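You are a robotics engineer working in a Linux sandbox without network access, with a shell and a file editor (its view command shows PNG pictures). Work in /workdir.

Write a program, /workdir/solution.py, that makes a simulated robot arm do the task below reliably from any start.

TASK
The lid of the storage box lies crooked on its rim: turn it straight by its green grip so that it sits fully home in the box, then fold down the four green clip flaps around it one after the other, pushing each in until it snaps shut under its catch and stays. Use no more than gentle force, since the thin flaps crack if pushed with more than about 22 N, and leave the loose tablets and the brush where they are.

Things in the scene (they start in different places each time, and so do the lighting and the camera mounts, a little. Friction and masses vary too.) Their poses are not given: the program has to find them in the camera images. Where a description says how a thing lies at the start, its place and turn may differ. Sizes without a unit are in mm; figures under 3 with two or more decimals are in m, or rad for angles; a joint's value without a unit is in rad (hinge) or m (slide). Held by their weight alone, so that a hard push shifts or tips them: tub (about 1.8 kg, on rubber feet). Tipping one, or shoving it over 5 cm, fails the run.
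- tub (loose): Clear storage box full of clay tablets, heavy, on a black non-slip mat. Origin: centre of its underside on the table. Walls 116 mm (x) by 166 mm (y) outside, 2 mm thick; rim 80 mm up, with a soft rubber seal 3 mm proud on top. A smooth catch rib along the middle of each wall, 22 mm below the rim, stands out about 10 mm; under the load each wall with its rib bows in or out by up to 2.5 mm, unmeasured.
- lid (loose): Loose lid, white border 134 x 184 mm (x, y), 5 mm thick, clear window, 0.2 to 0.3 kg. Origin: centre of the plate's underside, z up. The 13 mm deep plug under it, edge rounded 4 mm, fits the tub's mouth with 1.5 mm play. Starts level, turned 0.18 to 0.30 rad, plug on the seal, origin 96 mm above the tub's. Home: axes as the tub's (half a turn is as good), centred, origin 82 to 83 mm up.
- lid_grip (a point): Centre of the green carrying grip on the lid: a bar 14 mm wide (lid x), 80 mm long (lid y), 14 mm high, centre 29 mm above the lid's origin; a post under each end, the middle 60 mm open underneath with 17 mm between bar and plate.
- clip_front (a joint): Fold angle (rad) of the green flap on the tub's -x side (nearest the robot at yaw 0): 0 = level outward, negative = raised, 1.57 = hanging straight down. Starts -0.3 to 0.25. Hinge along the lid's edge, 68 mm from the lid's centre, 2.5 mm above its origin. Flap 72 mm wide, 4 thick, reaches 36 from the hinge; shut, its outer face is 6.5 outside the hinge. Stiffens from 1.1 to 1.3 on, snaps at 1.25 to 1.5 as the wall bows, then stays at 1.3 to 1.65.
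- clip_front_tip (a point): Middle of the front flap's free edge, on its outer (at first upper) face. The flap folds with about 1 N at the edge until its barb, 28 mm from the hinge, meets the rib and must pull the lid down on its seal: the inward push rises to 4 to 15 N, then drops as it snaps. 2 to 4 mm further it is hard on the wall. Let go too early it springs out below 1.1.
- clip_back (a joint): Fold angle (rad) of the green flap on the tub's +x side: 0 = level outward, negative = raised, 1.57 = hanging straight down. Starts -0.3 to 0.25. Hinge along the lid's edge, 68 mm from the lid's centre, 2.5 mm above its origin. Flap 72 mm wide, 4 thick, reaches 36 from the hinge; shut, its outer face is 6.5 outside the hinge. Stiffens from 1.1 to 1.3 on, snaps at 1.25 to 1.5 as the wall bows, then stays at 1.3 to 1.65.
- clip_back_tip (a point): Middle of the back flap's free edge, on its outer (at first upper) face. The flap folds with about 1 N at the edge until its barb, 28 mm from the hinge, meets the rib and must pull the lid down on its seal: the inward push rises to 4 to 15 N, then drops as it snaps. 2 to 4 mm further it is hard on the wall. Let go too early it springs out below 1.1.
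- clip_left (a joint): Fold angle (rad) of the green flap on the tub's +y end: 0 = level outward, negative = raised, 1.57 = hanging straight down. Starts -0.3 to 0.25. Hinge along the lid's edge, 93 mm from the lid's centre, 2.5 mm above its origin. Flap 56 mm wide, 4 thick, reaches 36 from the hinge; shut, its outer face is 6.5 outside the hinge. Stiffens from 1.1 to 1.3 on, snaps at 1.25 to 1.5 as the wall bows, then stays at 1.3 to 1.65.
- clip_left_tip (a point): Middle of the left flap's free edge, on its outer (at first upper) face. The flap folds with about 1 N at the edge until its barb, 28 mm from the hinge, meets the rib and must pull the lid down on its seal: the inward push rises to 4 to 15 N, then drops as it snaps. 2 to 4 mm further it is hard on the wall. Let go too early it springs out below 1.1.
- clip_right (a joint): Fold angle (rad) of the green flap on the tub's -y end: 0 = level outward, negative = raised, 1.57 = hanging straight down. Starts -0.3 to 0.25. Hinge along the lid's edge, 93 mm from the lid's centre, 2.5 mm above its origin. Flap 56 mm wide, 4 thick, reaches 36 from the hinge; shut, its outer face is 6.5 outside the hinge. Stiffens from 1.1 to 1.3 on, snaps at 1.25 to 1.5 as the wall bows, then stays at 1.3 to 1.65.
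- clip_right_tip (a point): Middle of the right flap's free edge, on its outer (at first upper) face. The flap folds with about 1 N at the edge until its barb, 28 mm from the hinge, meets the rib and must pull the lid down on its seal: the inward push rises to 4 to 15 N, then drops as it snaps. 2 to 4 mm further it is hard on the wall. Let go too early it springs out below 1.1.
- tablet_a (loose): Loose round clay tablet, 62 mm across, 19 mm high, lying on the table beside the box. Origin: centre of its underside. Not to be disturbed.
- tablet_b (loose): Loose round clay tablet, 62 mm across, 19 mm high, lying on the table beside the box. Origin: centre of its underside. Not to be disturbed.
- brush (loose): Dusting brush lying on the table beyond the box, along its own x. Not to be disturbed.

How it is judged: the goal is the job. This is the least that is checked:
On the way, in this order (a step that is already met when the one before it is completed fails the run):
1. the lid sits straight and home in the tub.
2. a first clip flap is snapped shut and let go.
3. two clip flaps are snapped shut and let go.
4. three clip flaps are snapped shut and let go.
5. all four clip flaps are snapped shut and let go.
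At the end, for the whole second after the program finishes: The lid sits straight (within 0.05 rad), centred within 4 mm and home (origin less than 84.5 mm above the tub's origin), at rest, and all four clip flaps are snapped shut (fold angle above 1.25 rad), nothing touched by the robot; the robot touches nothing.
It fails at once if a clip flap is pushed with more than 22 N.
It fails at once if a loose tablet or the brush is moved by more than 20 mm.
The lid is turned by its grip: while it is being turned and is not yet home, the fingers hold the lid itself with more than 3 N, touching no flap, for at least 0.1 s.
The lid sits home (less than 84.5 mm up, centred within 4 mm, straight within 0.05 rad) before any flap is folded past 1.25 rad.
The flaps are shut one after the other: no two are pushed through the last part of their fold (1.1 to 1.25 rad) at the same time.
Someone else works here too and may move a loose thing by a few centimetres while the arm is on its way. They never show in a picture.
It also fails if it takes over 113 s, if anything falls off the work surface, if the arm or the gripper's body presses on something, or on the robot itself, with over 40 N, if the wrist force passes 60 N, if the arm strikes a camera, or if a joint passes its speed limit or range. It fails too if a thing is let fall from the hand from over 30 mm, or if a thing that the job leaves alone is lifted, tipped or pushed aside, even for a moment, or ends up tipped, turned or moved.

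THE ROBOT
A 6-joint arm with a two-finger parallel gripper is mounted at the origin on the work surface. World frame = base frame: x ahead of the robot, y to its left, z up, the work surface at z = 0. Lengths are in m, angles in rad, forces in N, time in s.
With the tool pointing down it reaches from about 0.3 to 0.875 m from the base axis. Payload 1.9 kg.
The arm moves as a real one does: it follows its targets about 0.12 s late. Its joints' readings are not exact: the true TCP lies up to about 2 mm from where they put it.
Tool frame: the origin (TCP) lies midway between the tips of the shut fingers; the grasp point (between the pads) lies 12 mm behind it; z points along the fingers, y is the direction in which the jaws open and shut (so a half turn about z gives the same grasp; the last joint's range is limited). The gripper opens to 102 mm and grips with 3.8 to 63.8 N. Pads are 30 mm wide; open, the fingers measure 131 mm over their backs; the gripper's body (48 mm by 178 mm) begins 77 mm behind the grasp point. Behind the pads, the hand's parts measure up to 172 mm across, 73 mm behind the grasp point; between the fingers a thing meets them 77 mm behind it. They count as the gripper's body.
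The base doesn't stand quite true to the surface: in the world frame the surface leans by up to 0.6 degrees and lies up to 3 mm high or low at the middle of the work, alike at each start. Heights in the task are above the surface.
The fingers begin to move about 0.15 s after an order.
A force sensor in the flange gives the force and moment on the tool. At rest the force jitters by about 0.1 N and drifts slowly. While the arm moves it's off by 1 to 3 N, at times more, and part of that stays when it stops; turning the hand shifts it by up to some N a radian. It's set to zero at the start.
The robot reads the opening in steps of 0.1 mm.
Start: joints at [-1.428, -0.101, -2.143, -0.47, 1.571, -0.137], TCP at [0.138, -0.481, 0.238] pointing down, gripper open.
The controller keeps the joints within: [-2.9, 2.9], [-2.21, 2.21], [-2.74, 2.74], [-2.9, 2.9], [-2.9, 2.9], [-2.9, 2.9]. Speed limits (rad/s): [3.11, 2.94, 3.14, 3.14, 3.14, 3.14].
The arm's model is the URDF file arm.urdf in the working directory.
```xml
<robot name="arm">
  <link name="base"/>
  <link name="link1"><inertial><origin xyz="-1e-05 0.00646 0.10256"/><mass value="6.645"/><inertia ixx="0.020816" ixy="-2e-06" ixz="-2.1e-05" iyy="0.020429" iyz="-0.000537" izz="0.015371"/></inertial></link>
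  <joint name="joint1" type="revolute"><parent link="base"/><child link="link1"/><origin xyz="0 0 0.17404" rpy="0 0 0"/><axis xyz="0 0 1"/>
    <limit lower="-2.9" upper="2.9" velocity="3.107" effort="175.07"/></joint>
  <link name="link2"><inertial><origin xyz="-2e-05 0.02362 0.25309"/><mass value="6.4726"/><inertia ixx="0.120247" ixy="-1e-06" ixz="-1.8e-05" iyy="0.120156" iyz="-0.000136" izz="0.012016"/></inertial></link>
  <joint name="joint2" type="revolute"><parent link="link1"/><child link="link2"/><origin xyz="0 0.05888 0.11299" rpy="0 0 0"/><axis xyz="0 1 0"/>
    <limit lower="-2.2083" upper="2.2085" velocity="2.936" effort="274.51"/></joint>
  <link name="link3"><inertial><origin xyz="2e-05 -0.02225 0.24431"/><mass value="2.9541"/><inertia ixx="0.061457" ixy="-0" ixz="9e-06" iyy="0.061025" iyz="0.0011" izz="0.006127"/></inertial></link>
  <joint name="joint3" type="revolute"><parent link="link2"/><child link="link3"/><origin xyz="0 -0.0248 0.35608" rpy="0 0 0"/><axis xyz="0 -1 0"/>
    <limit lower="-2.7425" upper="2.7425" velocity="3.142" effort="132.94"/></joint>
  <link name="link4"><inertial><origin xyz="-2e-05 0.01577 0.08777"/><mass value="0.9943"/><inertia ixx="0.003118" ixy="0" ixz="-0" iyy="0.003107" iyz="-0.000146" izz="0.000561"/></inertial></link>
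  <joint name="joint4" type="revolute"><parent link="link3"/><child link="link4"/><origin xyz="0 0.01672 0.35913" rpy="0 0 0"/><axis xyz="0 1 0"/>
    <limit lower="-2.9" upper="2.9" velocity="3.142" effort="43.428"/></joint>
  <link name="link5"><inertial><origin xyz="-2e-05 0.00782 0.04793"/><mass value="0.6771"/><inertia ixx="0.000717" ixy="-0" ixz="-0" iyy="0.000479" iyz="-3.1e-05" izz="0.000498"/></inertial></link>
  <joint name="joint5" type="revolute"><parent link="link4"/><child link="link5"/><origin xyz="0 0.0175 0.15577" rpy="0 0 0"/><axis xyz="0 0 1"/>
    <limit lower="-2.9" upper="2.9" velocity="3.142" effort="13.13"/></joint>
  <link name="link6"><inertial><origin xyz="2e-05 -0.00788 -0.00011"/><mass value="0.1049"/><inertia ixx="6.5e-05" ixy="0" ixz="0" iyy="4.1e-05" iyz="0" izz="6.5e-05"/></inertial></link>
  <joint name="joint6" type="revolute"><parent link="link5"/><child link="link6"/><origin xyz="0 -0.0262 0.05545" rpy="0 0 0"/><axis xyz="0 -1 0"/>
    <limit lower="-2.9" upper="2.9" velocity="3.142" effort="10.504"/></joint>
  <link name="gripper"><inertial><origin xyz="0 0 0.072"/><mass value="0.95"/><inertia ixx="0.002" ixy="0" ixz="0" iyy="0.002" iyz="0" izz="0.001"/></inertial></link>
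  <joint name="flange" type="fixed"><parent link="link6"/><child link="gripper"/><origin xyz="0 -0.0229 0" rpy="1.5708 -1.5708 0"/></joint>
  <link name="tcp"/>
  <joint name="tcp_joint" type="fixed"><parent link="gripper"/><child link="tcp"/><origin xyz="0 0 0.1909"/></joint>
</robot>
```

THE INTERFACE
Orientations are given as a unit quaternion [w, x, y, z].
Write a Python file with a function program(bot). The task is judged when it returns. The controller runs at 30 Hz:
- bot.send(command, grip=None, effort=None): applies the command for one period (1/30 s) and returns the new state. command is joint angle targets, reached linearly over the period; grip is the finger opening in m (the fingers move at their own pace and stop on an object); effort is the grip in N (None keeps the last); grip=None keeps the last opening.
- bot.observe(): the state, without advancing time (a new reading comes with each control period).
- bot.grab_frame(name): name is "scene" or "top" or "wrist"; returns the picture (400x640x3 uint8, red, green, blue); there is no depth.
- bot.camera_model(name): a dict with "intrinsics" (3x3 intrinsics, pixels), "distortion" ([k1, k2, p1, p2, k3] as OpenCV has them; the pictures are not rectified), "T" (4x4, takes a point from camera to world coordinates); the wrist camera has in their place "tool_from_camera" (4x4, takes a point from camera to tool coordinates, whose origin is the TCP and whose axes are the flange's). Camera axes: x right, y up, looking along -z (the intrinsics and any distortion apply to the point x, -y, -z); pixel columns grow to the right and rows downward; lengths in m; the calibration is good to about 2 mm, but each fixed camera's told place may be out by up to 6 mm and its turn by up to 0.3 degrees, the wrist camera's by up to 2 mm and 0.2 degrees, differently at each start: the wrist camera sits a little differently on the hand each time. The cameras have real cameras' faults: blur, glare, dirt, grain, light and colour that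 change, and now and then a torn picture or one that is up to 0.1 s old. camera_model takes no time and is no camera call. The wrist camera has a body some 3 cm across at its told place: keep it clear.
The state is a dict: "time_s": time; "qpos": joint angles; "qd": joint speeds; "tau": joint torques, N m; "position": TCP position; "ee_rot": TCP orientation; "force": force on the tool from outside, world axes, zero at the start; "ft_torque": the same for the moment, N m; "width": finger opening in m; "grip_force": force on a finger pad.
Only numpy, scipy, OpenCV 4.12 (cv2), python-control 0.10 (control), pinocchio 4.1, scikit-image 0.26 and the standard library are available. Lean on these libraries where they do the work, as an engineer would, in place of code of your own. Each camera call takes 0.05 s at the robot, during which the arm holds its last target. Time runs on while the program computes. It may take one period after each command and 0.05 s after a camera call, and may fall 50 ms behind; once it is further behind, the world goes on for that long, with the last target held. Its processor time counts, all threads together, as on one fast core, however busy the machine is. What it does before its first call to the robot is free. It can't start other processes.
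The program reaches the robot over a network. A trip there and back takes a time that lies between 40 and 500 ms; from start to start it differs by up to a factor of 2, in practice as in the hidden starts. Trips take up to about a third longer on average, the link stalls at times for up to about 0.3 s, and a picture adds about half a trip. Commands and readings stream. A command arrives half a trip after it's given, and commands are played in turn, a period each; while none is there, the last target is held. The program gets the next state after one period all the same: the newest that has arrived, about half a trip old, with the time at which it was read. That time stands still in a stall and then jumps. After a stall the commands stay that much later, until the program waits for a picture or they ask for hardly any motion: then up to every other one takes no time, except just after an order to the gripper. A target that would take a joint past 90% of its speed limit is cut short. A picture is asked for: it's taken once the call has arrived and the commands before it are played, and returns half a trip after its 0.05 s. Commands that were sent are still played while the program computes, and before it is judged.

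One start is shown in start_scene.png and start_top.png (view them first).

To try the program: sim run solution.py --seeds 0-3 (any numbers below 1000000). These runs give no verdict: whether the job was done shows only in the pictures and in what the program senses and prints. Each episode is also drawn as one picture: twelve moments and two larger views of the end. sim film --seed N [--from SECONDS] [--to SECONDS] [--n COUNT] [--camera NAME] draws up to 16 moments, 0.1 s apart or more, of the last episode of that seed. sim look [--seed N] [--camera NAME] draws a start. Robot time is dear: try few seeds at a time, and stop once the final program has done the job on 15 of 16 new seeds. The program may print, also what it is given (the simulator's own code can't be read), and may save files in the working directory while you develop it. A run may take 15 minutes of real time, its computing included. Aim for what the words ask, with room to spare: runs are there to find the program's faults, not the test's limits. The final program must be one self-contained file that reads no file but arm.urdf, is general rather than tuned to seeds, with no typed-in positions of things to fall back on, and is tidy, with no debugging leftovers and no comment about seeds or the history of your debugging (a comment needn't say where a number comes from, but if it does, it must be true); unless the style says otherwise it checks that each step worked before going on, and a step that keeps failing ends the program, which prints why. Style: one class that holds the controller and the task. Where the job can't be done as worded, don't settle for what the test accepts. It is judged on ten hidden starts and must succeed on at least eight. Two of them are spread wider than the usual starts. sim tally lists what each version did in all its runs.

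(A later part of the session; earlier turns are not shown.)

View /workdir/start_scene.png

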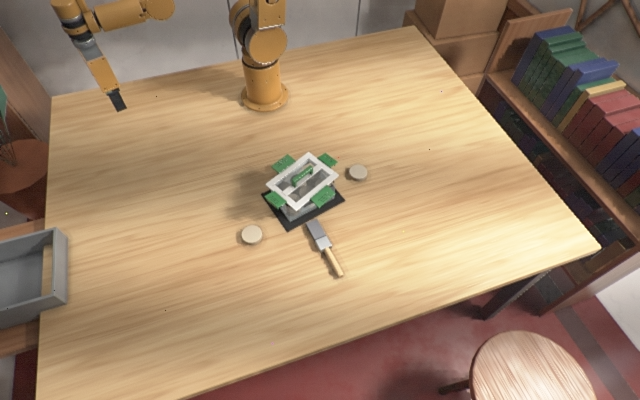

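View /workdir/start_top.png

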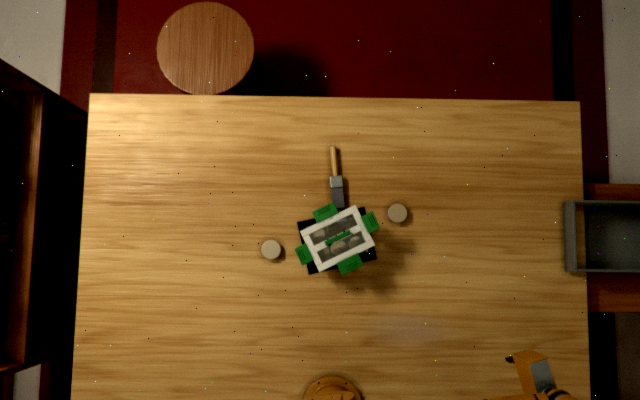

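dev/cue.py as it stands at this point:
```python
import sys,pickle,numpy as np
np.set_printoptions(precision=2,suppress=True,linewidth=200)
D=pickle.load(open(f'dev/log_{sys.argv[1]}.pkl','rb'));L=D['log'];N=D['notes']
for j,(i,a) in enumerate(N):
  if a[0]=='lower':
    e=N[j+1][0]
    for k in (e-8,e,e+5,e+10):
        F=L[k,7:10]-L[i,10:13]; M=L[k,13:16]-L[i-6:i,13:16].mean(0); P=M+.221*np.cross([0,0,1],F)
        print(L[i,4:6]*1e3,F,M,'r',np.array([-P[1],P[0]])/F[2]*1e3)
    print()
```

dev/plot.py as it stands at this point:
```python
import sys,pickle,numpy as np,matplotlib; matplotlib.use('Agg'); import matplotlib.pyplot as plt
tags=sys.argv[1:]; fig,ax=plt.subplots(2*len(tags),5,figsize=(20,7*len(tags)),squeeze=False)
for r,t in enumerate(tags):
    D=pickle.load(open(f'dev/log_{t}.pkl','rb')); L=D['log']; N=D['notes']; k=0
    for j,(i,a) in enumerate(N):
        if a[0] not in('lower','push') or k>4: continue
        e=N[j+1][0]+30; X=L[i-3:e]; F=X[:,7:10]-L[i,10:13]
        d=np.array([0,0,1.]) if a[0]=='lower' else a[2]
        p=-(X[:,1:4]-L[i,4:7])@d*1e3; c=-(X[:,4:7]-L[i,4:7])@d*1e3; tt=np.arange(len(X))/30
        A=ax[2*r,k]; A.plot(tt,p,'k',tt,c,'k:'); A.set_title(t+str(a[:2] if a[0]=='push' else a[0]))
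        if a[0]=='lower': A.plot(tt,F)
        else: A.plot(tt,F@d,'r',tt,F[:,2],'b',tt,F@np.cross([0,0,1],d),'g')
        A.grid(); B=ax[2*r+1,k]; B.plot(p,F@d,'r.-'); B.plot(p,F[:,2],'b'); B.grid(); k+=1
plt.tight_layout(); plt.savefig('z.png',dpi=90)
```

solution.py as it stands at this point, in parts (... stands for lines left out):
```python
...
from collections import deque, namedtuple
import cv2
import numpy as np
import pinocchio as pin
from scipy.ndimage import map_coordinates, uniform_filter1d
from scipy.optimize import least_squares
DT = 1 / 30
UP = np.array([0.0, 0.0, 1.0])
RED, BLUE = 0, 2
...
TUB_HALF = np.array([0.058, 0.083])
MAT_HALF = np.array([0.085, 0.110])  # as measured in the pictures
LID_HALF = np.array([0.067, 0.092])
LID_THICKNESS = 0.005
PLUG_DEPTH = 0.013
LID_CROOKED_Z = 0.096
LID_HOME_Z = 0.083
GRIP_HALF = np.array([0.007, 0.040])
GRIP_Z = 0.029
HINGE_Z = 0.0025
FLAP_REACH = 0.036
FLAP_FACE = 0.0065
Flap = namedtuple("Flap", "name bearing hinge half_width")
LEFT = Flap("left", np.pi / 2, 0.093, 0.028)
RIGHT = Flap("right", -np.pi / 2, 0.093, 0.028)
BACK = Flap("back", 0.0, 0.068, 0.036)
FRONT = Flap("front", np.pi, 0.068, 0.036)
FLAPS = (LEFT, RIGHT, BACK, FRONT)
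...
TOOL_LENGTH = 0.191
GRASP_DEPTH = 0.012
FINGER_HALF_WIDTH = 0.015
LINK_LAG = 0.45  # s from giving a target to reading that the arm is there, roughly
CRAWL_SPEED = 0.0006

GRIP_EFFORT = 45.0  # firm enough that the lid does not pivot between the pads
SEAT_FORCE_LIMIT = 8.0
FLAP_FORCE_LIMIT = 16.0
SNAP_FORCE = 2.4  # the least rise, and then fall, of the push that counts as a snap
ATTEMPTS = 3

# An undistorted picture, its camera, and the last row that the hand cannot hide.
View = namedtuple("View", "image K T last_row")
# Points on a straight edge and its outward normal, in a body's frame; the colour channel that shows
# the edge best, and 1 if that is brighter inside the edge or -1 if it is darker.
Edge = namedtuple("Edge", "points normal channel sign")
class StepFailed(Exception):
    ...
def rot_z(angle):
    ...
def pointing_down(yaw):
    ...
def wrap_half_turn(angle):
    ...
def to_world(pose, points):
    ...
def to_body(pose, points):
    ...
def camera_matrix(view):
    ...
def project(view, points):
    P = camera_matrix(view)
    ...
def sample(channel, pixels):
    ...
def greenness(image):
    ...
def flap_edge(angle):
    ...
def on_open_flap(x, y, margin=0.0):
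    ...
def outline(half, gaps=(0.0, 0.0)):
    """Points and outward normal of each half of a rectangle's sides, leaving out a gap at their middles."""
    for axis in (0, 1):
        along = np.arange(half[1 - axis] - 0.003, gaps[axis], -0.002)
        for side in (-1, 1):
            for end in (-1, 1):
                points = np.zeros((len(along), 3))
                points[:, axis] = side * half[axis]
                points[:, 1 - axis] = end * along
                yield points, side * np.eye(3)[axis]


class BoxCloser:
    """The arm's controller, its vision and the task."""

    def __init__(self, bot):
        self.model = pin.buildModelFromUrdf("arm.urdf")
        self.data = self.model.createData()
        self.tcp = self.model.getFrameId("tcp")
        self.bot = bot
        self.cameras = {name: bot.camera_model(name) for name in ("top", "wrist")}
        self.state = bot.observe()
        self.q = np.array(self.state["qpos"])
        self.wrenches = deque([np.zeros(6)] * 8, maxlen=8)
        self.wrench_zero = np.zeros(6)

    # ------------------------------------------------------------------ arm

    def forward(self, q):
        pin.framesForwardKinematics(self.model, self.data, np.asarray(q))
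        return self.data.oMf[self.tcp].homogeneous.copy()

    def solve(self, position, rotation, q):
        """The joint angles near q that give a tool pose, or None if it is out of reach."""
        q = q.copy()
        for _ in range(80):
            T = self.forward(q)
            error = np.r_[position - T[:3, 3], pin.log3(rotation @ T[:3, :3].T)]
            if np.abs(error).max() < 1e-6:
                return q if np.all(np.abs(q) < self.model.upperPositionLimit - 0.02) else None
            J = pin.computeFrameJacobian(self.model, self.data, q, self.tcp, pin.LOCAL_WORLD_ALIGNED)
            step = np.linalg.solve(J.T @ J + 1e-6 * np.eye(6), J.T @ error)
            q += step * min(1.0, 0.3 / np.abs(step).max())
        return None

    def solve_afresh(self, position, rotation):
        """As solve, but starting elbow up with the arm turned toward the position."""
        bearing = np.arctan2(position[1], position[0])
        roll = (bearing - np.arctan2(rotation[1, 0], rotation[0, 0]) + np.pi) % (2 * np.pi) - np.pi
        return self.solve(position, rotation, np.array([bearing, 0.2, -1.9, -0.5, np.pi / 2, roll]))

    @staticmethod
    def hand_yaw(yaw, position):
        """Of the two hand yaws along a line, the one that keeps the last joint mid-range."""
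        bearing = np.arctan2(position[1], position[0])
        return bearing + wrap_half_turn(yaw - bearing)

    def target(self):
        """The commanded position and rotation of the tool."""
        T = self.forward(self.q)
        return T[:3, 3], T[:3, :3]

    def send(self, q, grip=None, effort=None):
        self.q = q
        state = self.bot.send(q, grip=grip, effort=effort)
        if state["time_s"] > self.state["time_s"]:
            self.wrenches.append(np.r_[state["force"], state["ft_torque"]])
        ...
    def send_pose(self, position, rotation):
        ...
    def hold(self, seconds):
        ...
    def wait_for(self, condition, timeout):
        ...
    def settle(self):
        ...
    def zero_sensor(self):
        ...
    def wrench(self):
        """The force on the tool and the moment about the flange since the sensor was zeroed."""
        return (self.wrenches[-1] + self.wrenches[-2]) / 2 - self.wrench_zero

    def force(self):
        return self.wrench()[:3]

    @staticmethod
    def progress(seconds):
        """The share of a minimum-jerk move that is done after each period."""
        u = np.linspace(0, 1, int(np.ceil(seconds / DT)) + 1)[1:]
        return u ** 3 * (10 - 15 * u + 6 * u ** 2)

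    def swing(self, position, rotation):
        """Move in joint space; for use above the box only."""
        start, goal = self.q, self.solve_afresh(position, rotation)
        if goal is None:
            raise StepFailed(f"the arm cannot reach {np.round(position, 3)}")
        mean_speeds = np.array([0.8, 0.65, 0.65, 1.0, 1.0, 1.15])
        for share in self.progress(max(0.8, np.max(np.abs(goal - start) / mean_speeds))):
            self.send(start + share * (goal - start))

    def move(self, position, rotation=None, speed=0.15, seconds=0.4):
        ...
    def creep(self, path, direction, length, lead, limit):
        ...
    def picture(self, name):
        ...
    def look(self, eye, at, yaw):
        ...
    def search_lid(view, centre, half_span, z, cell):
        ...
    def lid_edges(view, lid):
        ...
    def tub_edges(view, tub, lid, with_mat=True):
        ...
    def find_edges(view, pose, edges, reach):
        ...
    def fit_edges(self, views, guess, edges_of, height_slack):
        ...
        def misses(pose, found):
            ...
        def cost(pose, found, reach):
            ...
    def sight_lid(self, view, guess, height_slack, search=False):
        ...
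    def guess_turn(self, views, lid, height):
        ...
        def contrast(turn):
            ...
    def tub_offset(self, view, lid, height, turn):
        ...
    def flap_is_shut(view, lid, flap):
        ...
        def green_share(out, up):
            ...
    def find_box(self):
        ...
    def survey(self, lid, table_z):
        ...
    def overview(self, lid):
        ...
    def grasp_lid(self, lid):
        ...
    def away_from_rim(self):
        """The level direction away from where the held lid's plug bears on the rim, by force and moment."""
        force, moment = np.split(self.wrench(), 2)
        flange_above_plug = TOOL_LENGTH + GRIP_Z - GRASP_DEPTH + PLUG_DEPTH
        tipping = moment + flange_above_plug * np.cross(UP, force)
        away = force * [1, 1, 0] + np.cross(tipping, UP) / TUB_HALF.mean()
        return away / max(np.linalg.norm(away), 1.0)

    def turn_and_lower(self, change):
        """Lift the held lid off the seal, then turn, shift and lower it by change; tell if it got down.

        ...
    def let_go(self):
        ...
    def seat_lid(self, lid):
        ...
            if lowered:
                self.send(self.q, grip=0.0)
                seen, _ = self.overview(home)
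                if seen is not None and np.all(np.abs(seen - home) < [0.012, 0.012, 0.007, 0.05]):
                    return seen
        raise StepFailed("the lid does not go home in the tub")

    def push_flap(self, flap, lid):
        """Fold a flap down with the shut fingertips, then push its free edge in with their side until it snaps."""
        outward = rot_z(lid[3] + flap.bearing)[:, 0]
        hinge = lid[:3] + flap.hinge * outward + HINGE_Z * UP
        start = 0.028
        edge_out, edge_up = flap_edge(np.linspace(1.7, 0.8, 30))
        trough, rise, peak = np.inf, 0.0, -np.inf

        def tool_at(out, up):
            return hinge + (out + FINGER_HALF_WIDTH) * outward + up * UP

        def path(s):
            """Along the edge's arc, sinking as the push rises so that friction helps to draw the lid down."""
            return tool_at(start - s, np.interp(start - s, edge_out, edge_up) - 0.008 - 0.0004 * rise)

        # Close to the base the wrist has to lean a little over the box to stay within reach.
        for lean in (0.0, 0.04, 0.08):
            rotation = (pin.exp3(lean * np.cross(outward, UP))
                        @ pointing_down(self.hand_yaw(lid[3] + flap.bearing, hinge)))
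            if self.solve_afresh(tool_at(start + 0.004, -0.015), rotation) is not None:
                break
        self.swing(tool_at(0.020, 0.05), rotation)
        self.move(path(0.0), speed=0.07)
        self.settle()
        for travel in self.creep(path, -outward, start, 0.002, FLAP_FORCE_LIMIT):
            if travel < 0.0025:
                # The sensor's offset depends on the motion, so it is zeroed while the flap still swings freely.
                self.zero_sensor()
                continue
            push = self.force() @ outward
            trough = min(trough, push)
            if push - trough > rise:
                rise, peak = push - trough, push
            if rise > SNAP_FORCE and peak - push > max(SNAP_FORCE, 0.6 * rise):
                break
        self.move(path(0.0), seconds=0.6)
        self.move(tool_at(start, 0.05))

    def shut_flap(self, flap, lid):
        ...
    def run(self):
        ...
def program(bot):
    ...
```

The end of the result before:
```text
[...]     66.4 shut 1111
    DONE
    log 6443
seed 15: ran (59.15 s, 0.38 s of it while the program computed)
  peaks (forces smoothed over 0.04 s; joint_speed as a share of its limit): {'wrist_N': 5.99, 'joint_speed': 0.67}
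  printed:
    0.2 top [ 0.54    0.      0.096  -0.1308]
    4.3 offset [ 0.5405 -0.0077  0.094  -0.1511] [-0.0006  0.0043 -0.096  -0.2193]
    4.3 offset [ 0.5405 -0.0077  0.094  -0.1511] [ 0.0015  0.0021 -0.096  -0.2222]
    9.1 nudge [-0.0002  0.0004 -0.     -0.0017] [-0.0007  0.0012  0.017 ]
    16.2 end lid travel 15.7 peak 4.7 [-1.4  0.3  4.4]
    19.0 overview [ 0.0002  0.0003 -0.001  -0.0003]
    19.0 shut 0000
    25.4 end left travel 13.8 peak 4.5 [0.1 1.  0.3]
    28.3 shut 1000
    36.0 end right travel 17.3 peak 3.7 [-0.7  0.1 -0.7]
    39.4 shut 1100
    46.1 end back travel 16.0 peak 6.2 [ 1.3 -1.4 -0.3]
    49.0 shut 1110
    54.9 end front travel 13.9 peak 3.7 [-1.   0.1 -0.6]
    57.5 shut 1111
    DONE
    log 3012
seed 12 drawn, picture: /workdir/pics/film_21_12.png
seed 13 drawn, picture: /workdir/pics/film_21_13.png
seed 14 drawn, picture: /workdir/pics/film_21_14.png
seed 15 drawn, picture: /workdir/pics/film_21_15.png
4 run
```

```bash
cd /workdir; sed -i "s/if a\[0\] not in('lower','push') or k>4/if a[0] not in('push',) or k>4/" dev/plot.py; python3 dev/plot.py 2517 6443 8943; python3 dev/cue.py 7352
```

View /workdir/z.png

```text
[517.43  99.36] [-2.22 -2.19  4.86] [-0.19  0.48  0.02] r [ 3.22 61.41]
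[517.43  99.36] [-4.62 -3.24 10.01] [-0.35  1.21  0.03] r [-19.23  36.67]
[517.43  99.36] [-8.36 -3.77 14.93] [-0.48  2.13  0.04] r [-19.18  23.77]
[517.43  99.36] [-5.09 -2.23 11.06] [-0.15  1.28  0.  ] r [-14.33  31.  ]

[516.91  97.43] [-0.37 -2.33  3.77] [-0.19  0.27  0.04] r [-48.88  86.5 ]
[516.91  97.43] [-2.39 -3.15  8.16] [-0.35  0.79  0.08] r [-32.09  42.87]
[516.91  97.43] [-3.59 -3.71 11.77] [-0.39  1.32  0.13] r [-44.67  36.29]
[516.91  97.43] [-3.68 -3.34 11.5 ] [-0.23  1.38  0.13] r [-49.05  44.27]

[517.49  95.51] [-0.59 -1.06  4.4 ] [-0.11  0.19  0.03] r [-14.49  28.06]
[517.49  95.51] [-1.89 -2.77  9.67] [-0.21  0.64  0.1 ] r [-22.46  41.39]
[517.49  95.51] [-2.42 -2.48 11.6 ] [-0.19  0.84  0.13] r [-26.03  31.21]
[517.49  95.51] [ 0.31 -0.9   8.  ] [ 0.03 -0.11  0.06] r [ 4.96 28.46]

[517.94  93.57] [1.07 0.56 5.05] [ 0.2  -0.05 -0.05] r [-36.23  14.48]
[517.94  93.57] [0.78 1.51 8.57] [ 0.34  0.   -0.07] r [-20.46   0.34]
[517.94  93.57] [1.17 2.14 9.57] [ 0.42 -0.09 -0.11] r [-17.2  -5.3]
[517.94  93.57] [1.9  1.66 7.49] [ 0.43 -0.35 -0.12] r [-9.09  8.13]

[521.51  95.51] [-2.46  0.06  4.71] [-0.    0.38 -0.03] r [35.29 -3.24]
[521.51  95.51] [-3.8   0.29  7.32] [-0.01  0.56 -0.03] r [ 37.81 -10.64]
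[521.51  95.51] [-3.12  0.26  7.1 ] [-0.01  0.48 -0.03] r [29.98 -9.18]
[521.51  95.51] [-0.03 -0.09  2.91] [ 0.01  0.01 -0.  ] r [-1.    8.95]
```

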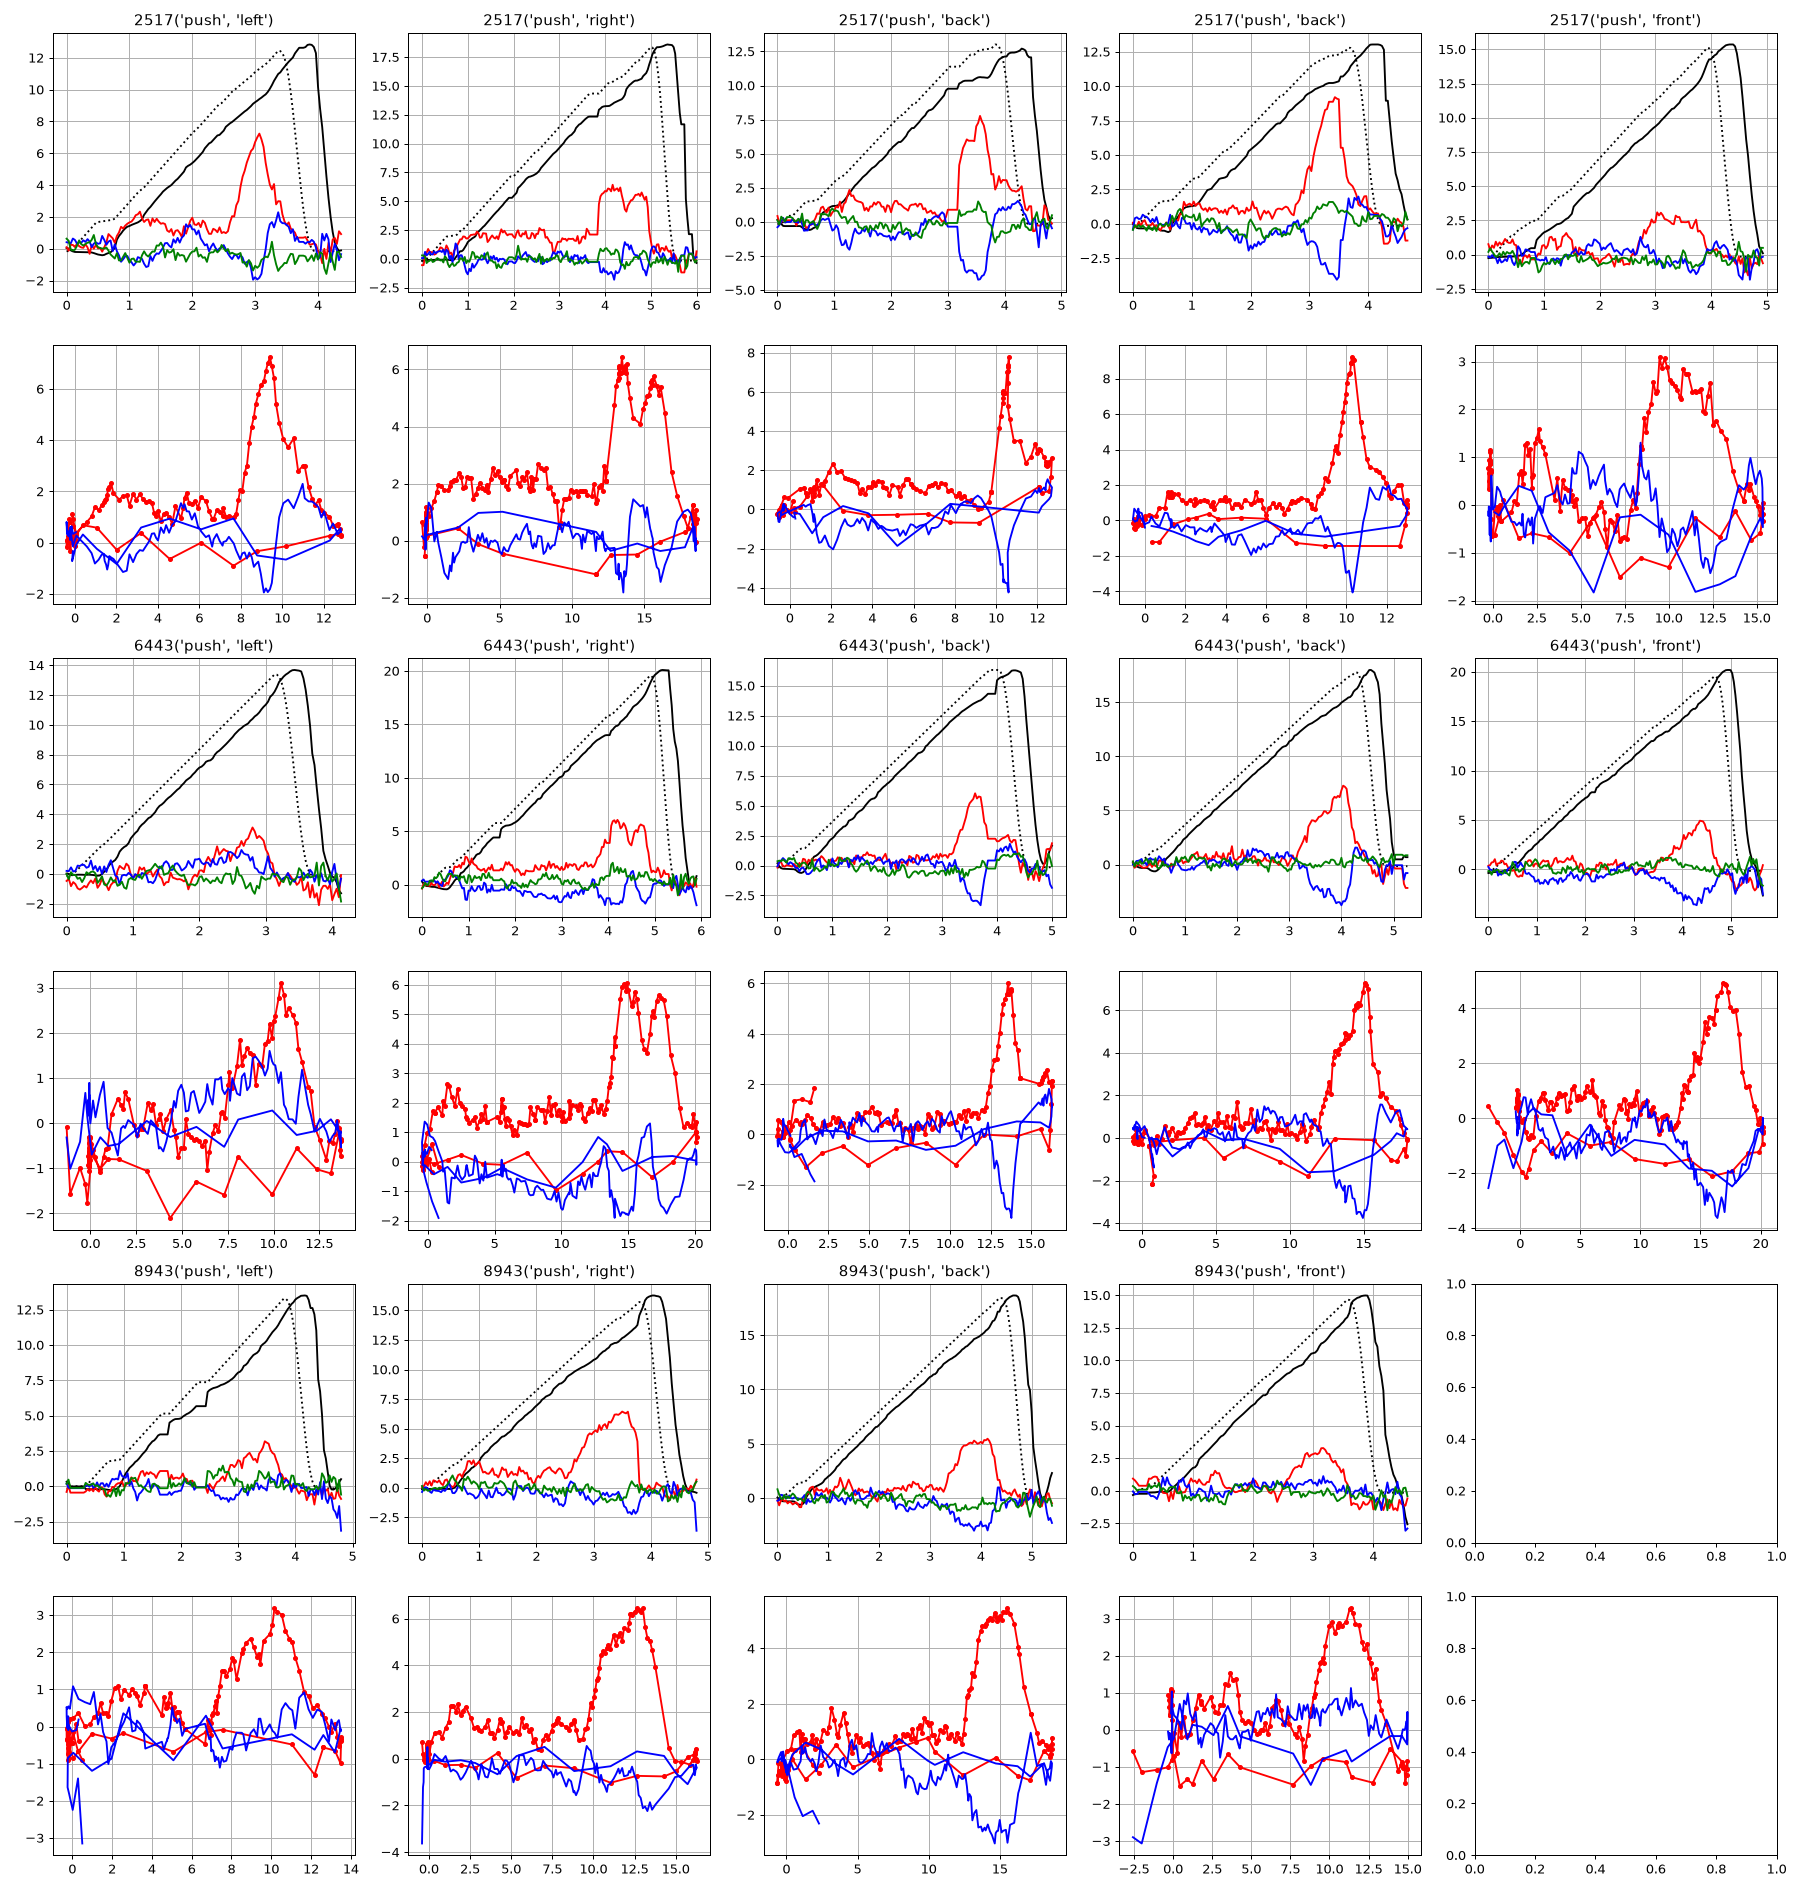

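```bash
cd /workdir; python3 - <<'E'
s=open('solution.py').read()
def rep(a,b):
    global s
    assert s.count(a)==1,a
    s=s.replace(a,b)
rep('''SNAP_FORCE = 2.4  # the least rise, and then fall, of the push that counts as a snap
''','''STIFF_FLAP_FORCE = 7.0
SNAP_FORCE = 2.4  # the least rise, and then fall, of the push that counts as a snap
SNAP_TRAVEL = 0.0045  # the least travel from where a flap stiffens to where it has snapped
''')
rep('''        trough, rise, peak = np.inf, 0.0, -np.inf
''','''        travels, pushes = [], []
''')
rep('''            """Along the edge's arc, sinking as the push rises so that friction helps to draw the lid down."""
            return tool_at(start - s, np.interp(start - s, edge_out, edge_up) - 0.008 - 0.0004 * rise)
''','''            """Along the edge's arc; on a stiff flap the tips also sink, so that friction helps draw the lid down."""
            sink = 0.0006 * (max(pushes + [STIFF_FLAP_FORCE]) - STIFF_FLAP_FORCE)
            return tool_at(start - s, np.interp(start - s, edge_out, edge_up) - 0.009 - sink)
''')
rep('''            push = self.force() @ outward
            trough = min(trough, push)
            if push - trough > rise:
                rise, peak = push - trough, push
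            if rise > SNAP_FORCE and peak - push > max(SNAP_FORCE, 0.6 * rise):
                break
''','''            travels.append(travel)
            pushes.append(self.force() @ outward)
            if self.has_snapped(travels, pushes):
                break
''')
rep('''    def push_flap(''','''    @staticmethod
    def has_snapped(travels, pushes):
        """Whether the push has risen and then fallen away, far enough past the start of the rise."""
        rises = pushes - np.minimum.accumulate(pushes)
        peak = np.argmax(rises)
        if rises[peak] < SNAP_FORCE or pushes[peak] - pushes[-1] < max(SNAP_FORCE, 0.6 * rises[peak]):
            return False
        onset = np.flatnonzero(rises[:peak] < 0.3 * rises[peak])[-1]
        return travels[-1] - travels[onset] > SNAP_TRAVEL

    def push_flap(''')
rep('''        """The level direction away from where the held lid's plug bears on the rim, by force and moment."""''','''        """The level direction away from where the held lid's plug rubs on a wall or rests on the rim."""''')
rep('''        flange_above_plug = TOOL_LENGTH + GRIP_Z - GRASP_DEPTH + PLUG_DEPTH
        tipping = moment + flange_above_plug * np.cross(UP, force)
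        away = force * [1, 1, 0] + np.cross(tipping, UP) / TUB_HALF.mean()
        return away / max(np.linalg.norm(away), 1.0)
''','''        away = force * [1, 1, 0]
        if np.linalg.norm(away) < force[2]:
            flange_above_plug = TOOL_LENGTH + GRIP_Z - GRASP_DEPTH + PLUG_DEPTH
            away = np.cross(moment + flange_above_plug * np.cross(UP, force), UP)
        return away / max(np.linalg.norm(away), 1e-6)
''')
open('solution.py','w').write(s)
E
cat solution.py dev/wrap.txt - > dev/fa.py <<'E'
_t=BoxCloser.turn_and_lower; n=[0]
def t(s,c):
    n[0]+=1; return _t(s,c+([-.0045,.003,0,0] if n[0]==1 else 0))
BoxCloser.turn_and_lower=t
E
cat solution.py dev/wrap.txt > dev/run.py; sim run dev/fa.py --seeds 11; sim run dev/run.py --seeds 9,12,14; python3 dev/plot.py 5394 2517 6443
```

View /workdir/z.png

```text
seed 11: ran (85.53 s, 0.73 s of it while the program computed)
  peaks (forces smoothed over 0.04 s; joint_speed as a share of its limit): {'wrist_N': 16.7, 'joint_speed': 0.67}
  printed:
    0.2 top [ 0.515   0.1     0.096  -0.1908]
    4.2 UNCLEAR lid_edges [ 0.52    0.0934  0.0929 -0.1891]
    4.2 offset [ 0.5204  0.0952  0.0929 -0.1902] [-0.0005 -0.0009 -0.096  -0.189 ]
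    4.2 offset [ 0.5204  0.0952  0.0929 -0.1902] [ 0.0023 -0.0048 -0.096  -0.1971]
    8.9 nudge [ 0.0023 -0.0002 -0.     -0.003 ] [0.003  0.0038 0.017 ]
    12.9 end lid travel 5.8 peak 9.6 [-3.8 -3.   8.3]
    16.8 end lid travel 6.1 peak 8.2 [-1.5 -2.8  7.6]
    21.0 end lid travel 7.4 peak 8.0 [ 1.9 -2.   7.5]
    25.2 end lid travel 7.0 peak 8.1 [ 2.4 -0.1  7.7]
    32.1 UNCLEAR lid_edges [ 0.5231  0.0937  0.0933 -0.1901]
    32.1 offset [ 0.5234  0.0953  0.0933 -0.1909] [-0.0004 -0.0045 -0.0964 -0.1942]
    32.1 offset [ 0.5234  0.0953  0.0933 -0.1909] [-0.0034  0.     -0.0964 -0.1887]
    35.8 nudge [ 0.0024 -0.0001 -0.     -0.0007] [0.0023 0.0031 0.017 ]
    42.7 end lid travel 16.1 peak 8.3 [-4.  -0.3  7.2]
    45.5 overview [-0.0015  0.0019 -0.0028 -0.0013]
    45.5 shut 0000
    51.2 end left travel 11.7 peak 7.2 [-0.7 -0.4 -0.4]
    54.2 shut 1000
    62.1 end right travel 16.0 peak 8.7 [-0.5  0.8  1.1]
    65.5 shut 1100
    71.8 end back travel 15.0 peak 8.2 [ 0.6 -0.8  0.4]
    74.6 shut 1110
    81.4 end front travel 17.8 peak 6.5 [-0.6 -0.4  0.2]
    83.9 shut 1111
    DONE
    log 7352
seed 11 drawn, picture: /workdir/pics/film_22_11.png
1 run
seed 9: ran (63.94 s, 0.38 s of it while the program computed)
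  peaks (forces smoothed over 0.04 s; joint_speed as a share of its limit): {'wrist_N': 12.11, 'joint_speed': 0.67}
  printed:
    0.3 top [ 0.62   -0.05    0.096   0.5292]
    4.2 offset [ 0.6173 -0.0588  0.0941  0.503 ] [-0.0004 -0.0008 -0.096  -0.3004]
    4.2 offset [ 0.6173 -0.0588  0.0941  0.503 ] [-0.0006 -0.0029 -0.096  -0.2861]
    8.4 nudge [-0.0014 -0.0005 -0.     -0.0019] [-0.0034  0.0038  0.017 ]
    15.8 end lid travel 15.8 peak 3.2 [-0.5 -0.6  3.5]
    19.0 overview [-0.0007  0.0017 -0.0008  0.0028]
    19.0 shut 0000
    26.2 end left travel 14.6 peak 4.9 [-0.1  0.5 -0.3]
    29.8 shut 1000
    40.6 end right travel 14.3 peak 10.4 [ 0.4 -1.  -0.4]
    43.7 shut 1100
    50.4 end back travel 14.9 peak 7.1 [ 1.   0.3 -1.5]
    53.2 shut 1110
    59.4 end front travel 12.0 peak 5.6 [-0.6  0.6 -0.1]
    62.1 shut 1111
    DONE
    log 5394
seed 12: ran (65.06 s, 0.4 s of it while the program computed)
  peaks (forces smoothed over 0.04 s; joint_speed as a share of its limit): {'wrist_N': 11.8, 'joint_speed': 0.68}
  printed:
    0.3 top [ 0.58    0.175   0.096  -0.0708]
    4.6 offset [ 0.5791  0.1676  0.0933 -0.0732] [ 0.      0.0041 -0.096  -0.1892]
    4.6 offset [ 0.5791  0.1676  0.0933 -0.0732] [ 0.002   0.0021 -0.096  -0.1944]
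    9.7 nudge [ 0.0012  0.0003 -0.     -0.0037] [-0.0008  0.0046  0.017 ]
    16.9 end lid travel 15.8 peak 5.6 [-2.5  0.2  5.4]
    19.9 overview [-0.0009  0.0018 -0.0003  0.0018]
    19.9 shut 0000
    26.8 end left travel 13.3 peak 7.4 [-0.9 -0.8  1. ]
    29.9 shut 1000
    39.1 end right travel 17.2 peak 8.4 [-0.2 -1.8 -0.4]
    42.6 shut 1100
    51.1 end back travel 15.0 peak 11.0 [-0.6 -0.4  0.1]
    54.0 shut 1110
    60.4 end front travel 14.2 peak 4.5 [ 0.   0.5 -0.4]
    63.2 shut 1111
    DONE
    log 2517
seed 14: ran (59.99 s, 0.39 s of it while the program computed)
  peaks (forces smoothed over 0.04 s; joint_speed as a share of its limit): {'wrist_N': 10.59, 'joint_speed': 0.67}
  printed:
    0.2 top [ 0.51   -0.105   0.096   0.5892]
    3.9 offset [ 0.5129 -0.114   0.0934  0.5454] [-0.001   0.0021 -0.096  -0.2744]
    3.9 offset [ 0.5129 -0.114   0.0934  0.5454] [-0.0004 -0.0001 -0.096  -0.2624]
    7.6 nudge [-0.0011 -0.0007 -0.      0.0013] [-0.0017  0.0044  0.017 ]
    14.6 end lid travel 15.6 peak 6.7 [ 0.1 -4.3  5.1]
    17.5 overview [-0.0001  0.0017 -0.0007  0.0022]
    17.5 shut 0000
    24.1 end left travel 13.0 peak 5.3 [-0.2 -0.  -0.8]
    27.5 shut 1000
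    35.8 end right travel 18.7 peak 9.3 [-0.4 -1.   0.3]
    38.8 shut 1100
    46.0 end back travel 17.7 peak 7.6 [0.2 0.4 0.2]
    48.7 shut 1110
    55.9 end front travel 18.7 peak 8.2 [-1.8  0.5 -1.4]
    58.4 shut 1111
    DONE
    log 6443
seed 9 drawn, picture: /workdir/pics/film_25_9.png
seed 12 drawn, picture: /workdir/pics/film_25_12.png
seed 14 drawn, picture: /workdir/pics/film_25_14.png
3 run
```

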